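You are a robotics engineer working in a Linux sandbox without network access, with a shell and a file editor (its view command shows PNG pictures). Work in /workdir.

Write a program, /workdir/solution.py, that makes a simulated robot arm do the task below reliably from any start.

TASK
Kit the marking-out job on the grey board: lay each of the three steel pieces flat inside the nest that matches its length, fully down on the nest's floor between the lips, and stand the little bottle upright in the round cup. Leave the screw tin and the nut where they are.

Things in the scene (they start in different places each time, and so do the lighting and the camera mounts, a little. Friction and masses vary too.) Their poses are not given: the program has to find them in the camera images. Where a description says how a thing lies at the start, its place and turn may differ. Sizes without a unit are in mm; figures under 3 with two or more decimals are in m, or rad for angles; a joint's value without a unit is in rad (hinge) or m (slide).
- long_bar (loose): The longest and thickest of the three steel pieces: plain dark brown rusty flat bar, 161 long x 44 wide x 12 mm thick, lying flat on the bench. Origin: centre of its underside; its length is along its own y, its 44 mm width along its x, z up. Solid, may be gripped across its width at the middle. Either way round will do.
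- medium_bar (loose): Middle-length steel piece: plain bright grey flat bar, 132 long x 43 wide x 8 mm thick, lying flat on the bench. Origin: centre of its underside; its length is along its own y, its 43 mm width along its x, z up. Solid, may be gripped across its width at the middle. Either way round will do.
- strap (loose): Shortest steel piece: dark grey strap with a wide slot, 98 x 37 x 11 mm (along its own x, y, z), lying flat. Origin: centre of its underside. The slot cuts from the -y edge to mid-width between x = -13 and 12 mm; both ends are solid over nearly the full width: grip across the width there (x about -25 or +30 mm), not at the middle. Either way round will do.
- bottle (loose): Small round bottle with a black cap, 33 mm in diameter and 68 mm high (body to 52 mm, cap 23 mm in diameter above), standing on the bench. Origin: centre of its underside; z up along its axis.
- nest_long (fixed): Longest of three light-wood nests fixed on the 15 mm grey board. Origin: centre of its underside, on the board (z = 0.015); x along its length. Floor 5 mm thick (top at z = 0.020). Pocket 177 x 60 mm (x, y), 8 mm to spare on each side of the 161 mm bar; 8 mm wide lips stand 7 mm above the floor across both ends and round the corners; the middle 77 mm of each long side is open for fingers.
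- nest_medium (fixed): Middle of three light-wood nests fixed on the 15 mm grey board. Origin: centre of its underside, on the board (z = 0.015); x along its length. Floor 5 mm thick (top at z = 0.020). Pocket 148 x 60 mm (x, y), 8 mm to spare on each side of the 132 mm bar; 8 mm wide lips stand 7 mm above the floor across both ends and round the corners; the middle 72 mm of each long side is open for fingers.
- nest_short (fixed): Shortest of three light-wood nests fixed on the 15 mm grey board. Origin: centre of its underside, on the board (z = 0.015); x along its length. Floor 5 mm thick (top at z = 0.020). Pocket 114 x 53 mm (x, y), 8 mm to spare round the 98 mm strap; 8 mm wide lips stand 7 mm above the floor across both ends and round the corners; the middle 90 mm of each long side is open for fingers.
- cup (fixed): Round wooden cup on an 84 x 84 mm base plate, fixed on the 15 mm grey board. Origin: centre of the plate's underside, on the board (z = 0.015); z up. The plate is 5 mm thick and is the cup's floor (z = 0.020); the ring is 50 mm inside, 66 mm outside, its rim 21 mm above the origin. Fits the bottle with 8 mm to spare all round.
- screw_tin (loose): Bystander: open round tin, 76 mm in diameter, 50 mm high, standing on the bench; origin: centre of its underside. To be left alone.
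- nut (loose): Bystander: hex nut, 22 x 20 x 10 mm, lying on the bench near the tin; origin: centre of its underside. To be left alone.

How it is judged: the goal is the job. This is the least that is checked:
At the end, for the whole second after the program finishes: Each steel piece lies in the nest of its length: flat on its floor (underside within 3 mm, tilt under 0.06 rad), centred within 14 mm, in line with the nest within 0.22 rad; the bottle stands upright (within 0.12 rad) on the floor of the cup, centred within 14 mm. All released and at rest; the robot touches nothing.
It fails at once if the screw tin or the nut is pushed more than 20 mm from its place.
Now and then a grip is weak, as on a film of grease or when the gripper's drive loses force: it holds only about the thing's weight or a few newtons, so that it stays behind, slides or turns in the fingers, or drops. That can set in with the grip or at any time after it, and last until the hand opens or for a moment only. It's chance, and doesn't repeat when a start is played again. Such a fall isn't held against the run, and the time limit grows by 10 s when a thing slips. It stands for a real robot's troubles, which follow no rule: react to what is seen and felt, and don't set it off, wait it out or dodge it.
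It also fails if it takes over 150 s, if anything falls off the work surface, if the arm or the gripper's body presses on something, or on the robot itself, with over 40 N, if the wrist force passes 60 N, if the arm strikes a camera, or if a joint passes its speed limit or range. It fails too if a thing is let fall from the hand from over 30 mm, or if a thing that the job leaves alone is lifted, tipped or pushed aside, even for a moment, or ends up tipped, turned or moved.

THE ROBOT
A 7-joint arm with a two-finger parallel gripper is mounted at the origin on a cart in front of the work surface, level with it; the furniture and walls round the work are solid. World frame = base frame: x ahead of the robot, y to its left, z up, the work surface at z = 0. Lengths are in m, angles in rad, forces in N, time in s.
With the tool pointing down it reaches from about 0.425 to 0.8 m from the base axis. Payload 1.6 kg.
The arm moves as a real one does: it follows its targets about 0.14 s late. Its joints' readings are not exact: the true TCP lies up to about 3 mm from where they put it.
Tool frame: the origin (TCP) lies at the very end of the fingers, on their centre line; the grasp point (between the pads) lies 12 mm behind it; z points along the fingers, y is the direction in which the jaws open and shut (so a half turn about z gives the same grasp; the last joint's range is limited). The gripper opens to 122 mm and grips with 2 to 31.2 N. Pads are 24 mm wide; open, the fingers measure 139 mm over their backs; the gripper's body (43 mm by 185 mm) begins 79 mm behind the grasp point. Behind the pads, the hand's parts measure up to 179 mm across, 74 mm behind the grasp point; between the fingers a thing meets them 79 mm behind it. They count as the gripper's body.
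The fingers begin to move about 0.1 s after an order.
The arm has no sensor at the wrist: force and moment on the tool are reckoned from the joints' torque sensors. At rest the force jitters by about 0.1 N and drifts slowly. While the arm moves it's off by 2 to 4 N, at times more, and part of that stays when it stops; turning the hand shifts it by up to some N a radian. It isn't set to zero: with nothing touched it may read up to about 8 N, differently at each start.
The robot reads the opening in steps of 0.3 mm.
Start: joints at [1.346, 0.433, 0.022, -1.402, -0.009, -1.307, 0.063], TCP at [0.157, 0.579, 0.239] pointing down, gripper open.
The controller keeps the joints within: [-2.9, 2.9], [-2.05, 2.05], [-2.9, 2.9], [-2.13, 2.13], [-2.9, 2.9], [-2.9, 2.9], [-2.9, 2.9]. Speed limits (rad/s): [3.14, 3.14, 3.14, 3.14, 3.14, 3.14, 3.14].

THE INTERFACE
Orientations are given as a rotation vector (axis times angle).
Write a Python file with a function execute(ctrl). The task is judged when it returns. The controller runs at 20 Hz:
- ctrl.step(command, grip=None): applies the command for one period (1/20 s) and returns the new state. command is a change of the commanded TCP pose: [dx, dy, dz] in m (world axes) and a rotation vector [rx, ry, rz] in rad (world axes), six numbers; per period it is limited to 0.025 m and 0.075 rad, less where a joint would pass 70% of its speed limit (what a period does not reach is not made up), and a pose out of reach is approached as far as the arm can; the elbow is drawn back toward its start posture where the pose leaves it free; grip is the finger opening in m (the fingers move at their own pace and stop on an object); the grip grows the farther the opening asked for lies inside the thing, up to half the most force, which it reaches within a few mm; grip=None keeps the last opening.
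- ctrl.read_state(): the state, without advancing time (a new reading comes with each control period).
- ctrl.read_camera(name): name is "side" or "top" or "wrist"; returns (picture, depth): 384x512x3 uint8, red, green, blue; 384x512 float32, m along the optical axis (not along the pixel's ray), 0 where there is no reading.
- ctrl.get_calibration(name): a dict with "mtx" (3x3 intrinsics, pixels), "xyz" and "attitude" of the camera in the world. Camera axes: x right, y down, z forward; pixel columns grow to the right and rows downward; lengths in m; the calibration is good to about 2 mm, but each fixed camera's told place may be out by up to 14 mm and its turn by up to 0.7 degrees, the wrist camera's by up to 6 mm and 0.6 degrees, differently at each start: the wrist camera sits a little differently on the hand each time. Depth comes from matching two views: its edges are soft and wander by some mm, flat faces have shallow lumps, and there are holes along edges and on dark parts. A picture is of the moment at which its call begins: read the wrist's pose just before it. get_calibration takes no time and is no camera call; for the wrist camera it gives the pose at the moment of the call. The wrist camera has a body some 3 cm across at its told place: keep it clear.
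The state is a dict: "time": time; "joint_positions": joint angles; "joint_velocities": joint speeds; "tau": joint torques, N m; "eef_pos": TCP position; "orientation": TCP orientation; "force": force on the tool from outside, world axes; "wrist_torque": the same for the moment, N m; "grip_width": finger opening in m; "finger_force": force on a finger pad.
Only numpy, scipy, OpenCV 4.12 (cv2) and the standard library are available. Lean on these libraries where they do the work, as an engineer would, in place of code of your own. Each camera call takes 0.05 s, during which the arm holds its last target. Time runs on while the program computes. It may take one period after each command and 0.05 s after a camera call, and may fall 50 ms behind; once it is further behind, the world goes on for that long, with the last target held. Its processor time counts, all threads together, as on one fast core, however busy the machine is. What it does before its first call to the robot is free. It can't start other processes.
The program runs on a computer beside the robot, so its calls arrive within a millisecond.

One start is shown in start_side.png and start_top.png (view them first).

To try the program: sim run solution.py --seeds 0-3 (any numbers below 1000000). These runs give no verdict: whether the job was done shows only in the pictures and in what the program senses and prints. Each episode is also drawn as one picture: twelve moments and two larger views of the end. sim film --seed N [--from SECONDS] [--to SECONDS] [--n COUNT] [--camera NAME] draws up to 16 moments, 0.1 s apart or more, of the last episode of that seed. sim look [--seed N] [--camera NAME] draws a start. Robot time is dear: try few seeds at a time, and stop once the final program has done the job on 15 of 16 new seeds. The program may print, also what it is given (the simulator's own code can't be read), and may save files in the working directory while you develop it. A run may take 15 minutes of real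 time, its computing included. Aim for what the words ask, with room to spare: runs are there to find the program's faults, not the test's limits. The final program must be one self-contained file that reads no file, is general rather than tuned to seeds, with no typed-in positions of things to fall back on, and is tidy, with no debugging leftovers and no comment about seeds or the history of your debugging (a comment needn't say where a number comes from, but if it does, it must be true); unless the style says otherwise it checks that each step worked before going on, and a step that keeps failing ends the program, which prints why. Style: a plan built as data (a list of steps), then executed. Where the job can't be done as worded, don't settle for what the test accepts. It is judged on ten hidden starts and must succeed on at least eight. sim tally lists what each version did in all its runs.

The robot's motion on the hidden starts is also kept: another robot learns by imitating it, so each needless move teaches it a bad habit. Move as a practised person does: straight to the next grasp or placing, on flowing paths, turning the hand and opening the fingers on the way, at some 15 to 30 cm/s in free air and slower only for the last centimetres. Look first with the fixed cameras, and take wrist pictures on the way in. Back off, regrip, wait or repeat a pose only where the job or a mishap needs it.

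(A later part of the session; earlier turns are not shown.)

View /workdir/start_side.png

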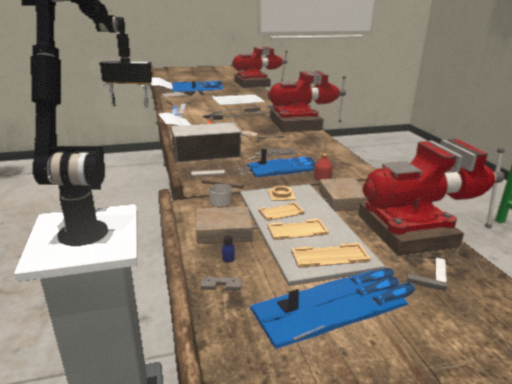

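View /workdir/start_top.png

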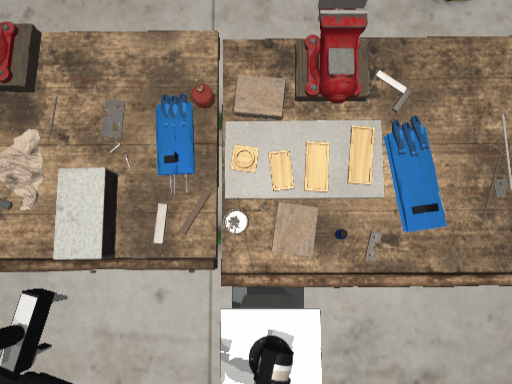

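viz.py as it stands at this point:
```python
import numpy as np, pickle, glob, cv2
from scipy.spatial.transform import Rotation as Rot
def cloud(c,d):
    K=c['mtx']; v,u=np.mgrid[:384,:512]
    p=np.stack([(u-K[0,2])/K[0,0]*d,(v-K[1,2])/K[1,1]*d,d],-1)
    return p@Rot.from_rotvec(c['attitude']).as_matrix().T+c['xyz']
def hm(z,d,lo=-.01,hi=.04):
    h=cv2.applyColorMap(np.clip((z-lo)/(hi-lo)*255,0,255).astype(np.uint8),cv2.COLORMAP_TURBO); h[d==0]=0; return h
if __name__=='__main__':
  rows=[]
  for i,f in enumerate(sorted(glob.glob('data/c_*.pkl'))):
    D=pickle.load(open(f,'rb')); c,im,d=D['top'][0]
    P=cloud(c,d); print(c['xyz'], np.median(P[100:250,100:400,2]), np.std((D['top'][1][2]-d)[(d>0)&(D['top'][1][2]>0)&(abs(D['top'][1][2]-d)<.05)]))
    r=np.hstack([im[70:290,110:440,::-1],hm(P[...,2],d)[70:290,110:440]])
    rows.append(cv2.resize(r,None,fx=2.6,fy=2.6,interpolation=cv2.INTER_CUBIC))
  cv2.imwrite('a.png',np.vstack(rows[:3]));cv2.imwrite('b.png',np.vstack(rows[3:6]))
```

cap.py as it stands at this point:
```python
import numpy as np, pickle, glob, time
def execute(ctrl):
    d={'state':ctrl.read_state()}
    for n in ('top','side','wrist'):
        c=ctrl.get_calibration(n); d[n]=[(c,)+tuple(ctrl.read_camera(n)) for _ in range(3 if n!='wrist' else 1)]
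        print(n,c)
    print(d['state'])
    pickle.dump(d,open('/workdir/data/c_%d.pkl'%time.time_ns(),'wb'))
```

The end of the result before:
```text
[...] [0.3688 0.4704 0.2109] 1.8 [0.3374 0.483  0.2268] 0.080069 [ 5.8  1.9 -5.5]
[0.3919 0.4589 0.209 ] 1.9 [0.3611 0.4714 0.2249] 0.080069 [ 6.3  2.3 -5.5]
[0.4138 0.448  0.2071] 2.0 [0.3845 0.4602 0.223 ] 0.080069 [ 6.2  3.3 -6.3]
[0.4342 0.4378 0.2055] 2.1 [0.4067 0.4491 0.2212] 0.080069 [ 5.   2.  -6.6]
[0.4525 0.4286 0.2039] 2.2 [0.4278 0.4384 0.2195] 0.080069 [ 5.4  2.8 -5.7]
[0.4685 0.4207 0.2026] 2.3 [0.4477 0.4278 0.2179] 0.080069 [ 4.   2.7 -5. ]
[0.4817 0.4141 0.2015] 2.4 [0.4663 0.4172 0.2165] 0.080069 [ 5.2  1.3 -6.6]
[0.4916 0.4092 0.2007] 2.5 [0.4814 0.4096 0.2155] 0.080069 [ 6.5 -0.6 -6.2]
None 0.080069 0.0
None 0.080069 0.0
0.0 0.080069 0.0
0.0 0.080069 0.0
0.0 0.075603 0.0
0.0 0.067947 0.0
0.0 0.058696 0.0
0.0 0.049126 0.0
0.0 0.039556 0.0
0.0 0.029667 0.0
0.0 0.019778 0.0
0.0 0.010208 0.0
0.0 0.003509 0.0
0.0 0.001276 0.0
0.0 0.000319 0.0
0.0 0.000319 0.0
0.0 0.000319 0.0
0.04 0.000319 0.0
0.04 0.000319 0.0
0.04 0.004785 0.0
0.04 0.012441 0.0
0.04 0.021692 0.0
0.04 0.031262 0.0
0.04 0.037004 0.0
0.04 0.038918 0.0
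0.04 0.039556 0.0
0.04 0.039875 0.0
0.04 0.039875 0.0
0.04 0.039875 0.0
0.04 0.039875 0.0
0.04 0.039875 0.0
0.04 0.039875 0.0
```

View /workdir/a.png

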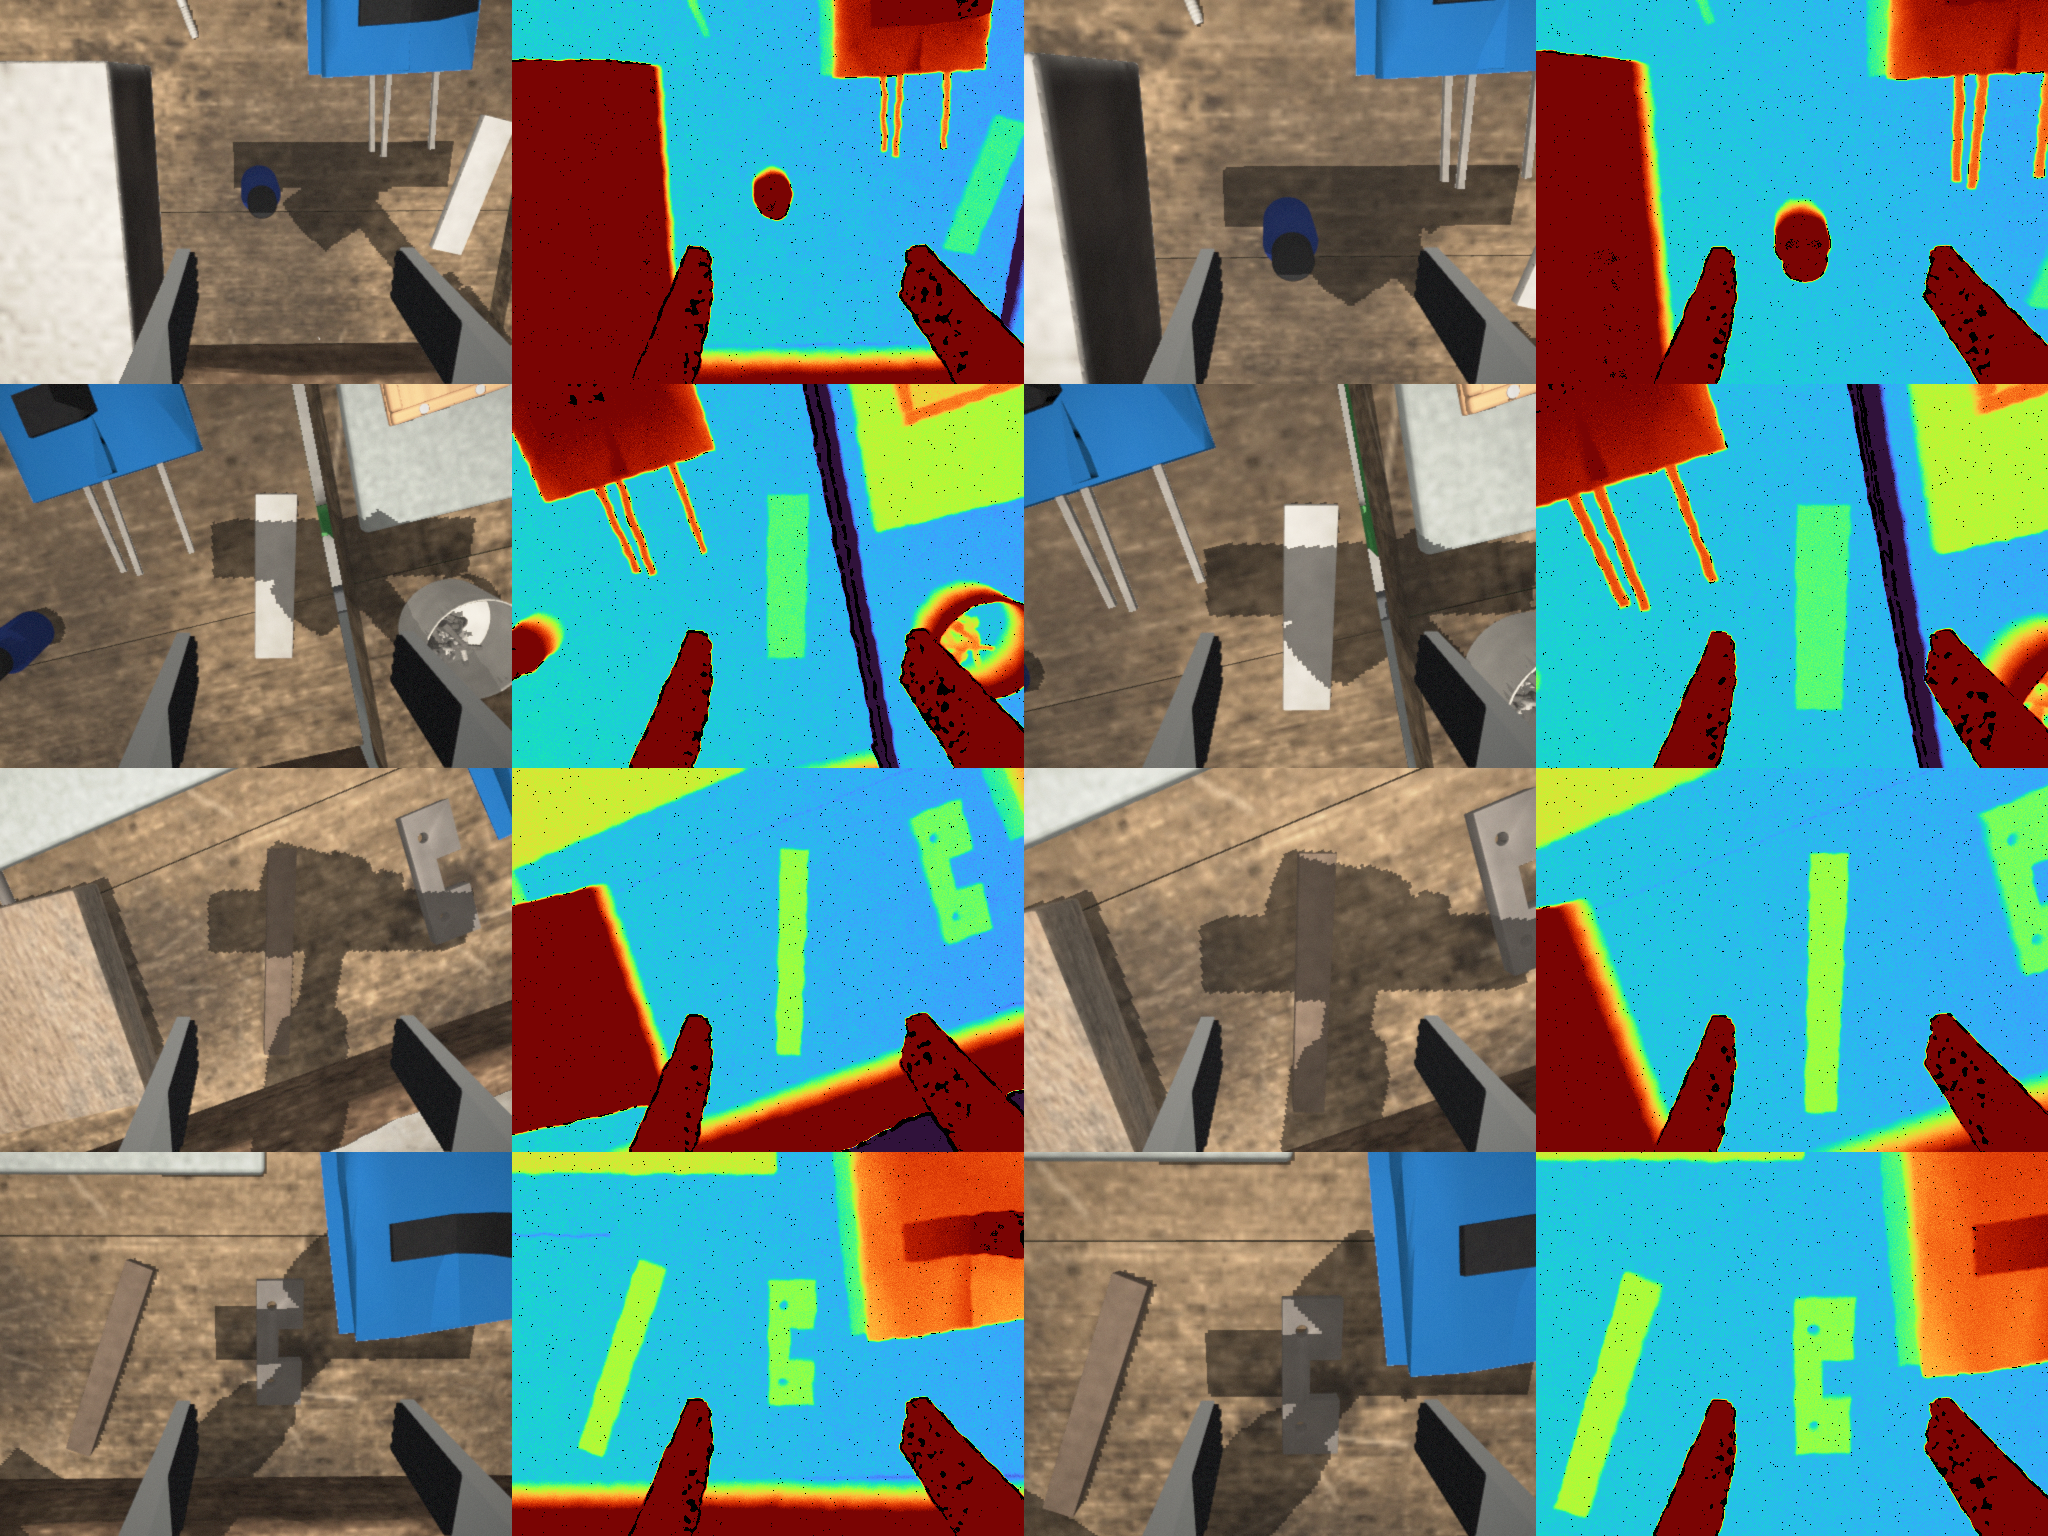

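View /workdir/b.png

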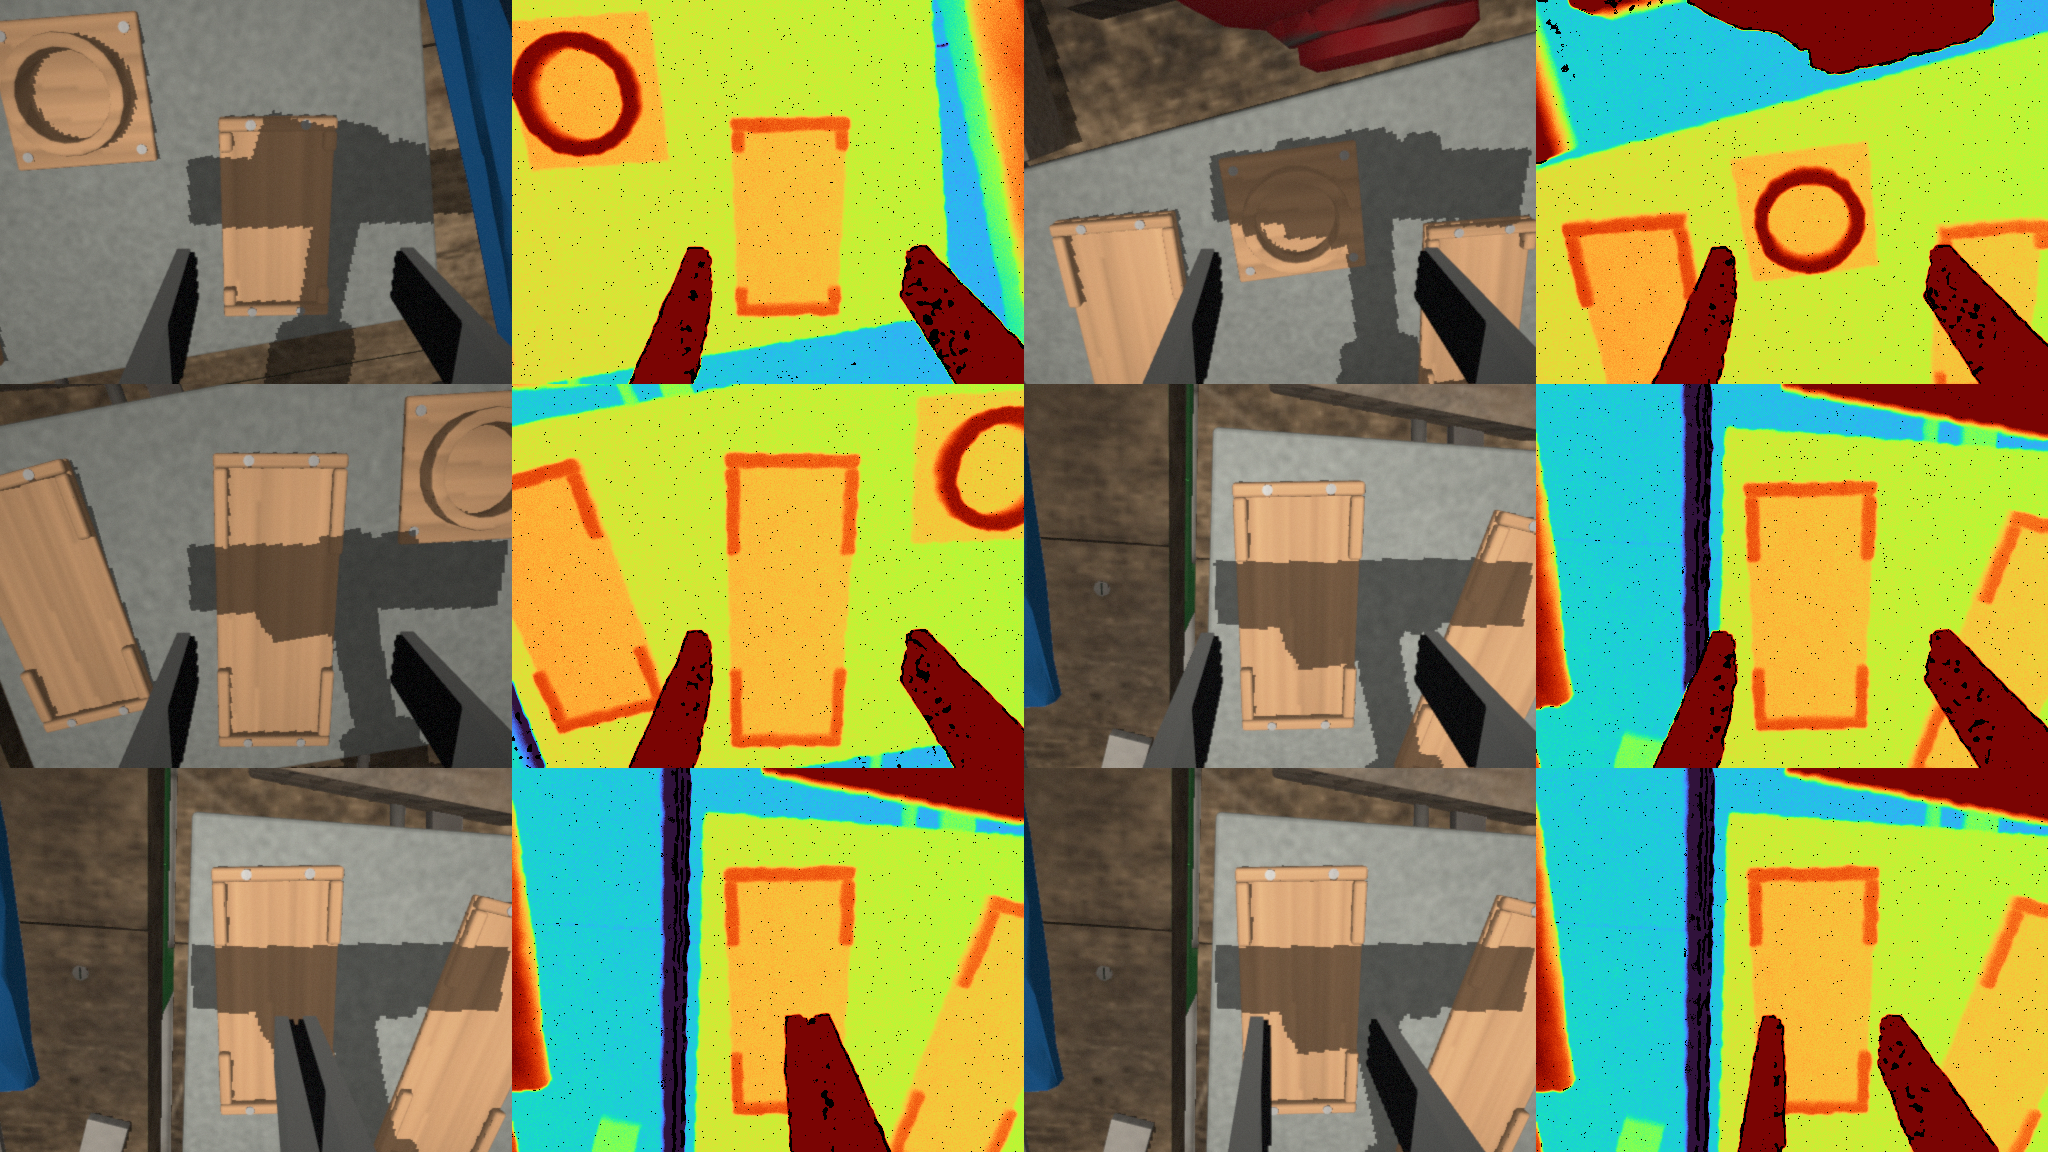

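```bash
cd /workdir; cat > v4.py <<'E'
from viz import *
log,pics=pickle.load(open('data/ex.pkl','rb'))
for i in (1,2,3,4,5,6,7,8):
    tag,s,c,im,d=pics[i]
    R=Rot.from_rotvec(s['orientation']).as_matrix()
    P=cloud(c,d); Q=(P-s['eef_pos'])@R
    m=(d>0)&(abs(P[...,2])<.006)&(np.hypot(Q[...,0],Q[...,1])<.1)
    A=np.c_[P[m][:,:2]-s['eef_pos'][:2],np.ones(m.sum())]; w=np.linalg.lstsq(A,P[m][:,2],rcond=None)[0]
    h=P[...,2]-((P[...,:2]-s['eef_pos'][:2])@w[:2]+w[2])
    t={'bottle':.06,'medium':.004,'long':.006,'strap':.005}[tag]
    mm=(d>0)&(h>t)&(h<(.08 if tag=='bottle' else .02))&(abs(Q[...,0])<.1)&(abs(Q[...,1])<.03)
    n,l,st,_=cv2.connectedComponentsWithStats(mm.astype('u1')); mm=l==1+np.argmax(st[1:,4])
    print(tag,w.round(4),np.std(h[m]).round(5),cv2.minAreaRect((P[mm][:,:2]*1000).astype('f4')),np.median(h[mm]).round(4),np.median(im[mm],0))
    if i==8:
        img=np.zeros((500,900,3),'u1')
        for q in Q[mm]: cv2.circle(img,(int(450+q[0]*7000),int(250+q[1]*7000)),2,(255,255,255),-1)
        cv2.imwrite('b.png',img)
rows=[]
for f in sorted(glob.glob('data/c_*.pkl')):
    D=pickle.load(open(f,'rb')); s=D['state']; c,im,d=D['wrist'][0]
    R=Rot.from_rotvec(s['orientation']).as_matrix()
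    Q=((cloud(c,d)-s['eef_pos'])@R)[(d>0)&(d<.2)]
    img=np.zeros((300,1800,3),'u1')
    for ox,ax,sel in((450,1,Q[:,1]<9),(1100,0,Q[:,1]<0),(1500,0,Q[:,1]>0)):
        q=Q[sel]; u=(ox+q[:,ax]*5000).astype(int).clip(0,1799); v=(240+q[:,2]*5000).astype(int).clip(0,299); img[v,u]=255
        for k in ((-.061,0,.061) if ax else (-.012,0,.012)): cv2.line(img,(int(ox+k*5000),0),(int(ox+k*5000),299),(0,0,255))
    cv2.line(img,(0,240),(1800,240),(0,0,255)); rows.append(img)
cv2.imwrite('a.png',np.vstack(rows))
E
python3 v4.py
```

View /workdir/a.png

View /workdir/b.png

```text
bottle [-0.0039  0.0095  0.0029] 0.00079 ((482.11468505859375, 413.6852722167969), (21.83049964904785, 23.145545959472656), 74.16869354248047) 0.0678 [37. 36. 37.]
bottle [-0.0038  0.0097  0.003 ] 0.0007 ((482.738037109375, 412.5242614746094), (23.207965850830078, 24.33028793334961), 79.33475494384766) 0.0678 [38. 37. 38.]
medium [-0.0014  0.0123  0.0026] 0.00099 ((476.8182067871094, 219.18341064453125), (32.050628662109375, 131.93438720703125), 76.58859252929688) 0.008 [201. 191. 177.]
medium [-0.0015  0.0126  0.0027] 0.00097 ((477.48724365234375, 218.55111694335938), (32.371952056884766, 132.06341552734375), 76.20392608642578) 0.008 [133. 128. 120.]
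long [0.0018 0.0096 0.0024] 0.00076 ((365.3886413574219, -255.82644653320312), (22.386985778808594, 163.03262329101562), 67.53363800048828) 0.0119 [90. 78. 67.]
long [0.0015 0.0094 0.0025] 0.0007 ((364.51513671875, -255.9528045654297), (22.21743392944336, 164.78147888183594), 67.99606323242188) 0.0119 [92. 79. 68.]
strap [-0.0006  0.0074  0.0027] 0.00077 ((380.87554931640625, -387.4876403808594), (100.40437316894531, 36.48653030395508), 0.5902742743492126) 0.0108 [83. 78. 74.]
strap [-0.0011  0.0074  0.0029] 0.00071 ((380.5316162109375, -388.25115966796875), (101.74203491210938, 36.443763732910156), 0.8751236200332642) 0.0109 [83. 78. 73.]
```

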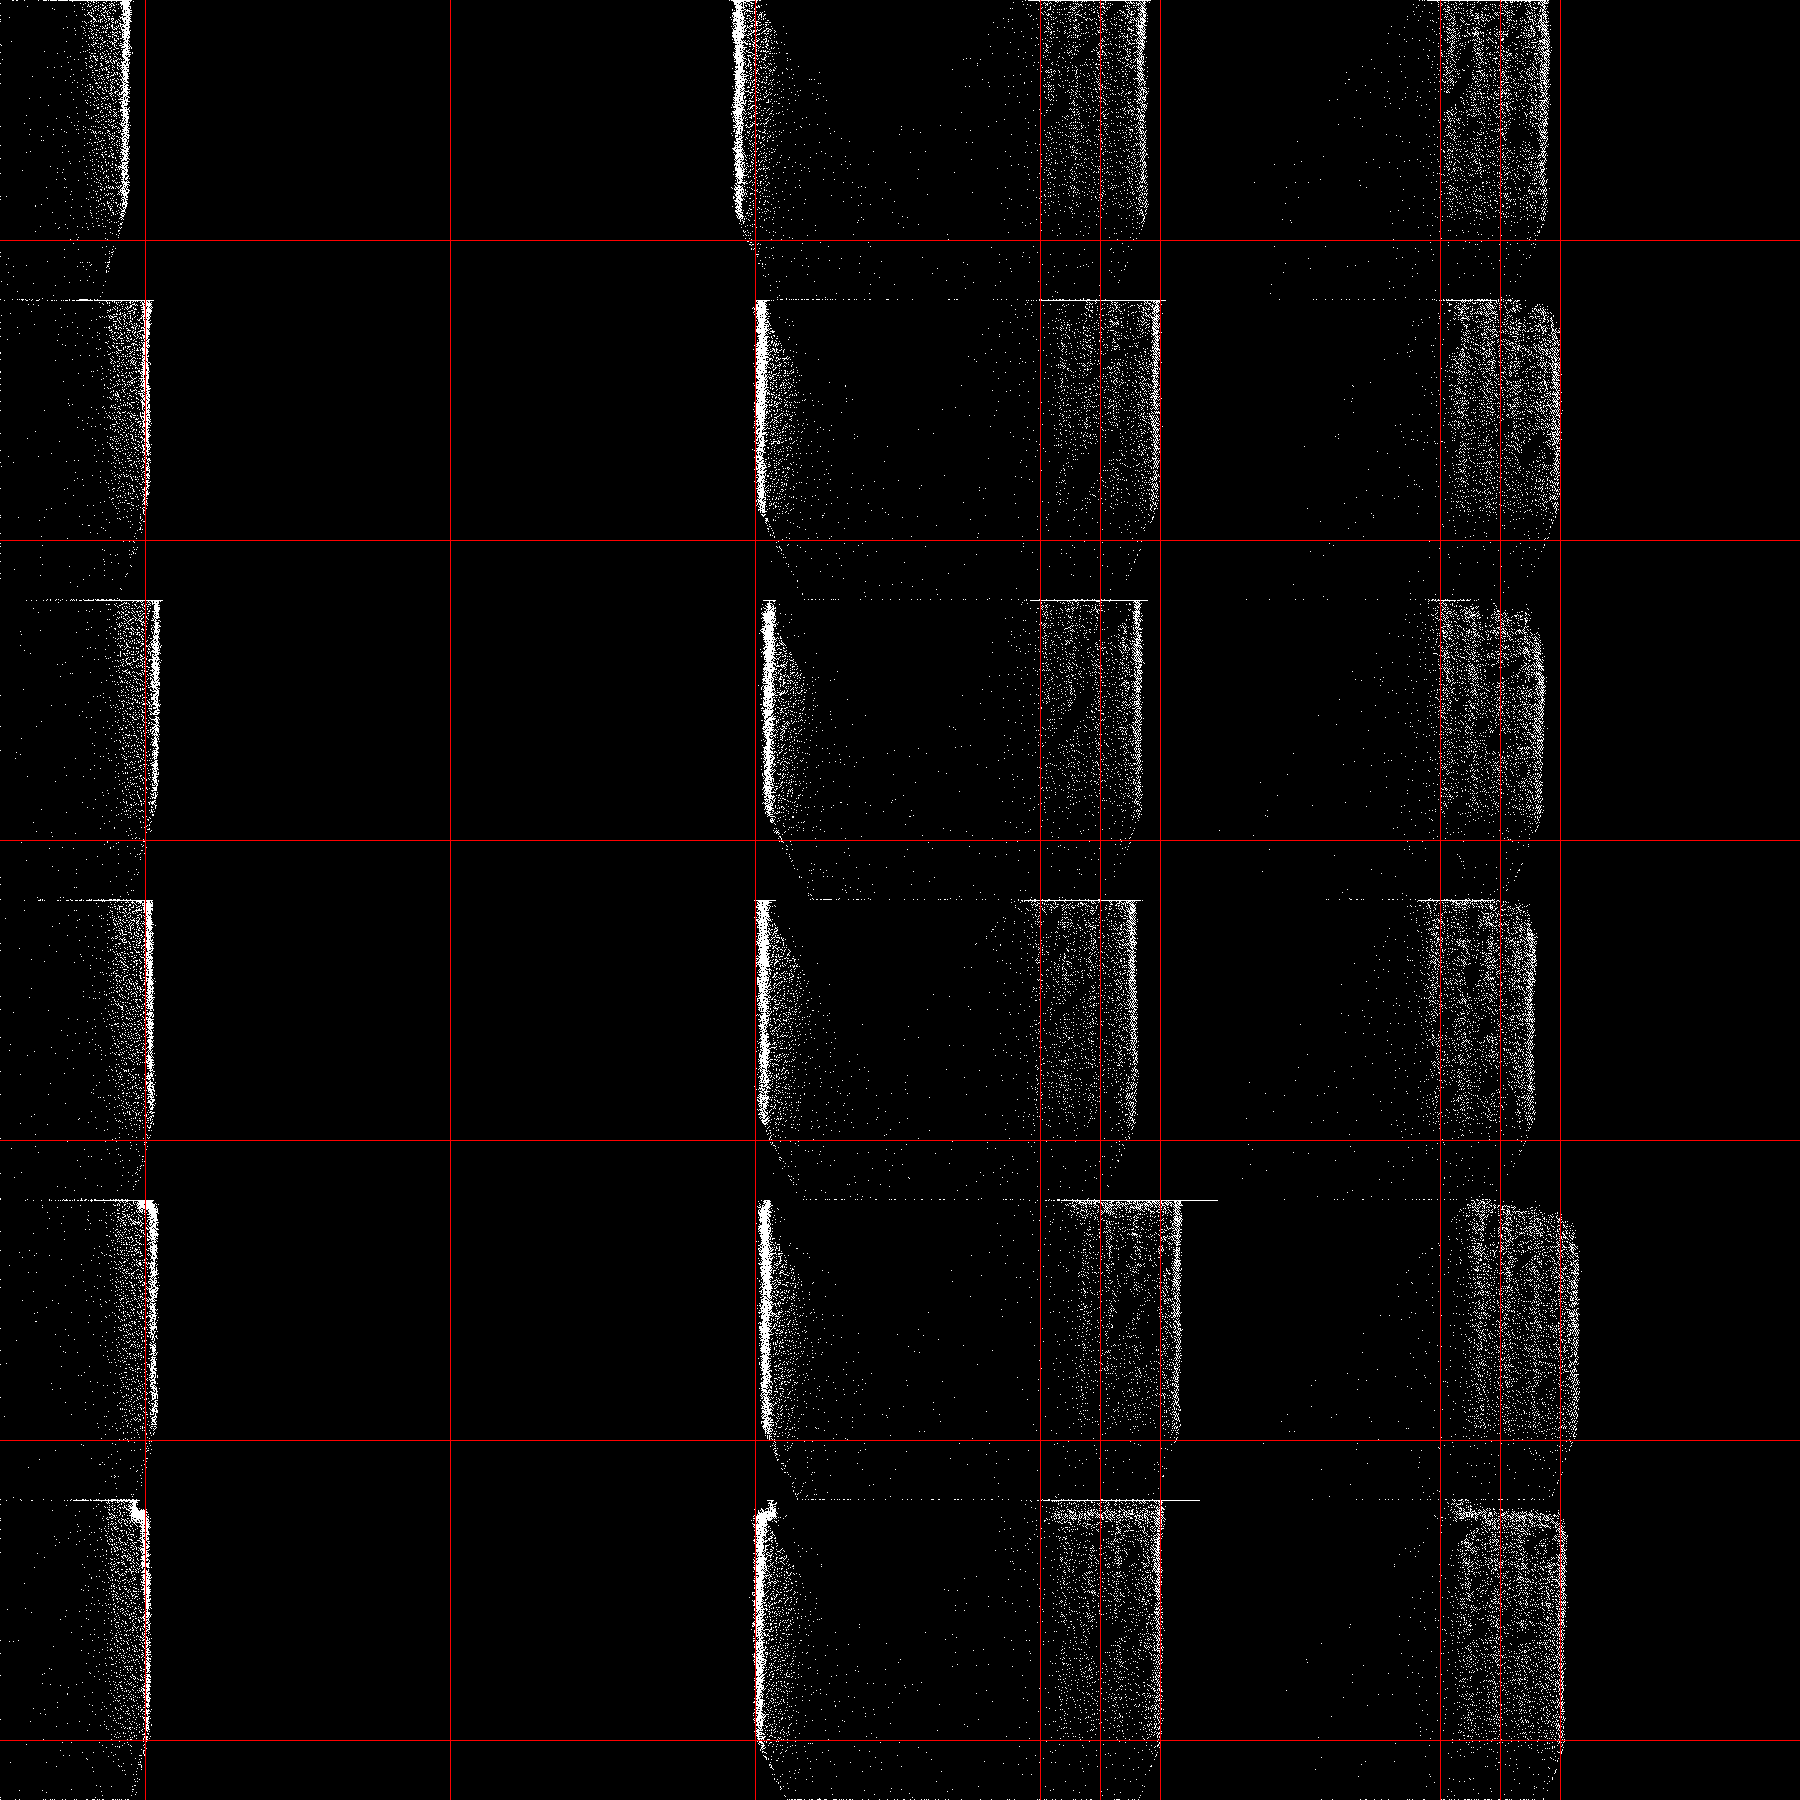

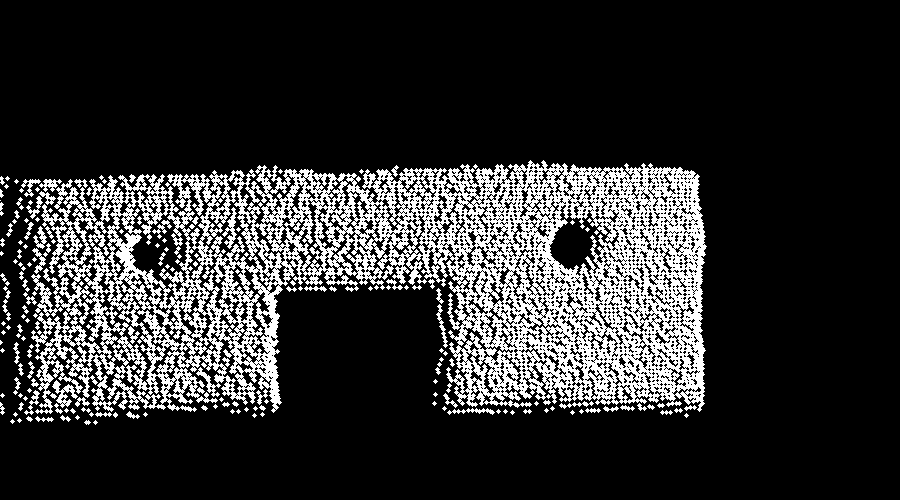

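```bash
cd /workdir; cat > cap.py <<'E'
import numpy as np, pickle
def execute(ctrl):
    d={'state':ctrl.read_state()}
    for n,k in (('top',4),('wrist',1),('side',1)):
        c=ctrl.get_calibration(n); d[n]=[(c,)+tuple(ctrl.read_camera(n)) for _ in range(k)]
    key='%d'%(d['top'][0][0]['xyz'][0]*1e8); print('key',key)
    pickle.dump(d,open('/workdir/data/k_%s.pkl'%key,'wb'))
E
sim run cap.py --seeds 0-23 > cap.log; python3 - <<'E'
import re,os
t=open('cap.log').read()
for s,k in re.findall(r'seed (\d+): ran.*?key (\d+)',t,re.S): os.rename(f'data/k_{k}.pkl',f'data/s_{int(s):03d}.pkl')
E
cat > v5.py <<'E'
from viz import *
T=[]
for f in sorted(glob.glob('data/s_*.pkl')):
    D=pickle.load(open(f,'rb')); im=D['top'][0][1][100:280,70:430,::-1].copy(); cv2.putText(im,f[7:10],(0,15),0,.5,(0,255,255)); T.append(cv2.resize(im,None,fx=1.4,fy=1.4,interpolation=cv2.INTER_CUBIC))
cv2.imwrite('a.png',np.vstack([np.hstack(T[i:i+4]) for i in range(0,24,4)]))
E
python3 v5.py
```

View /workdir/a.png

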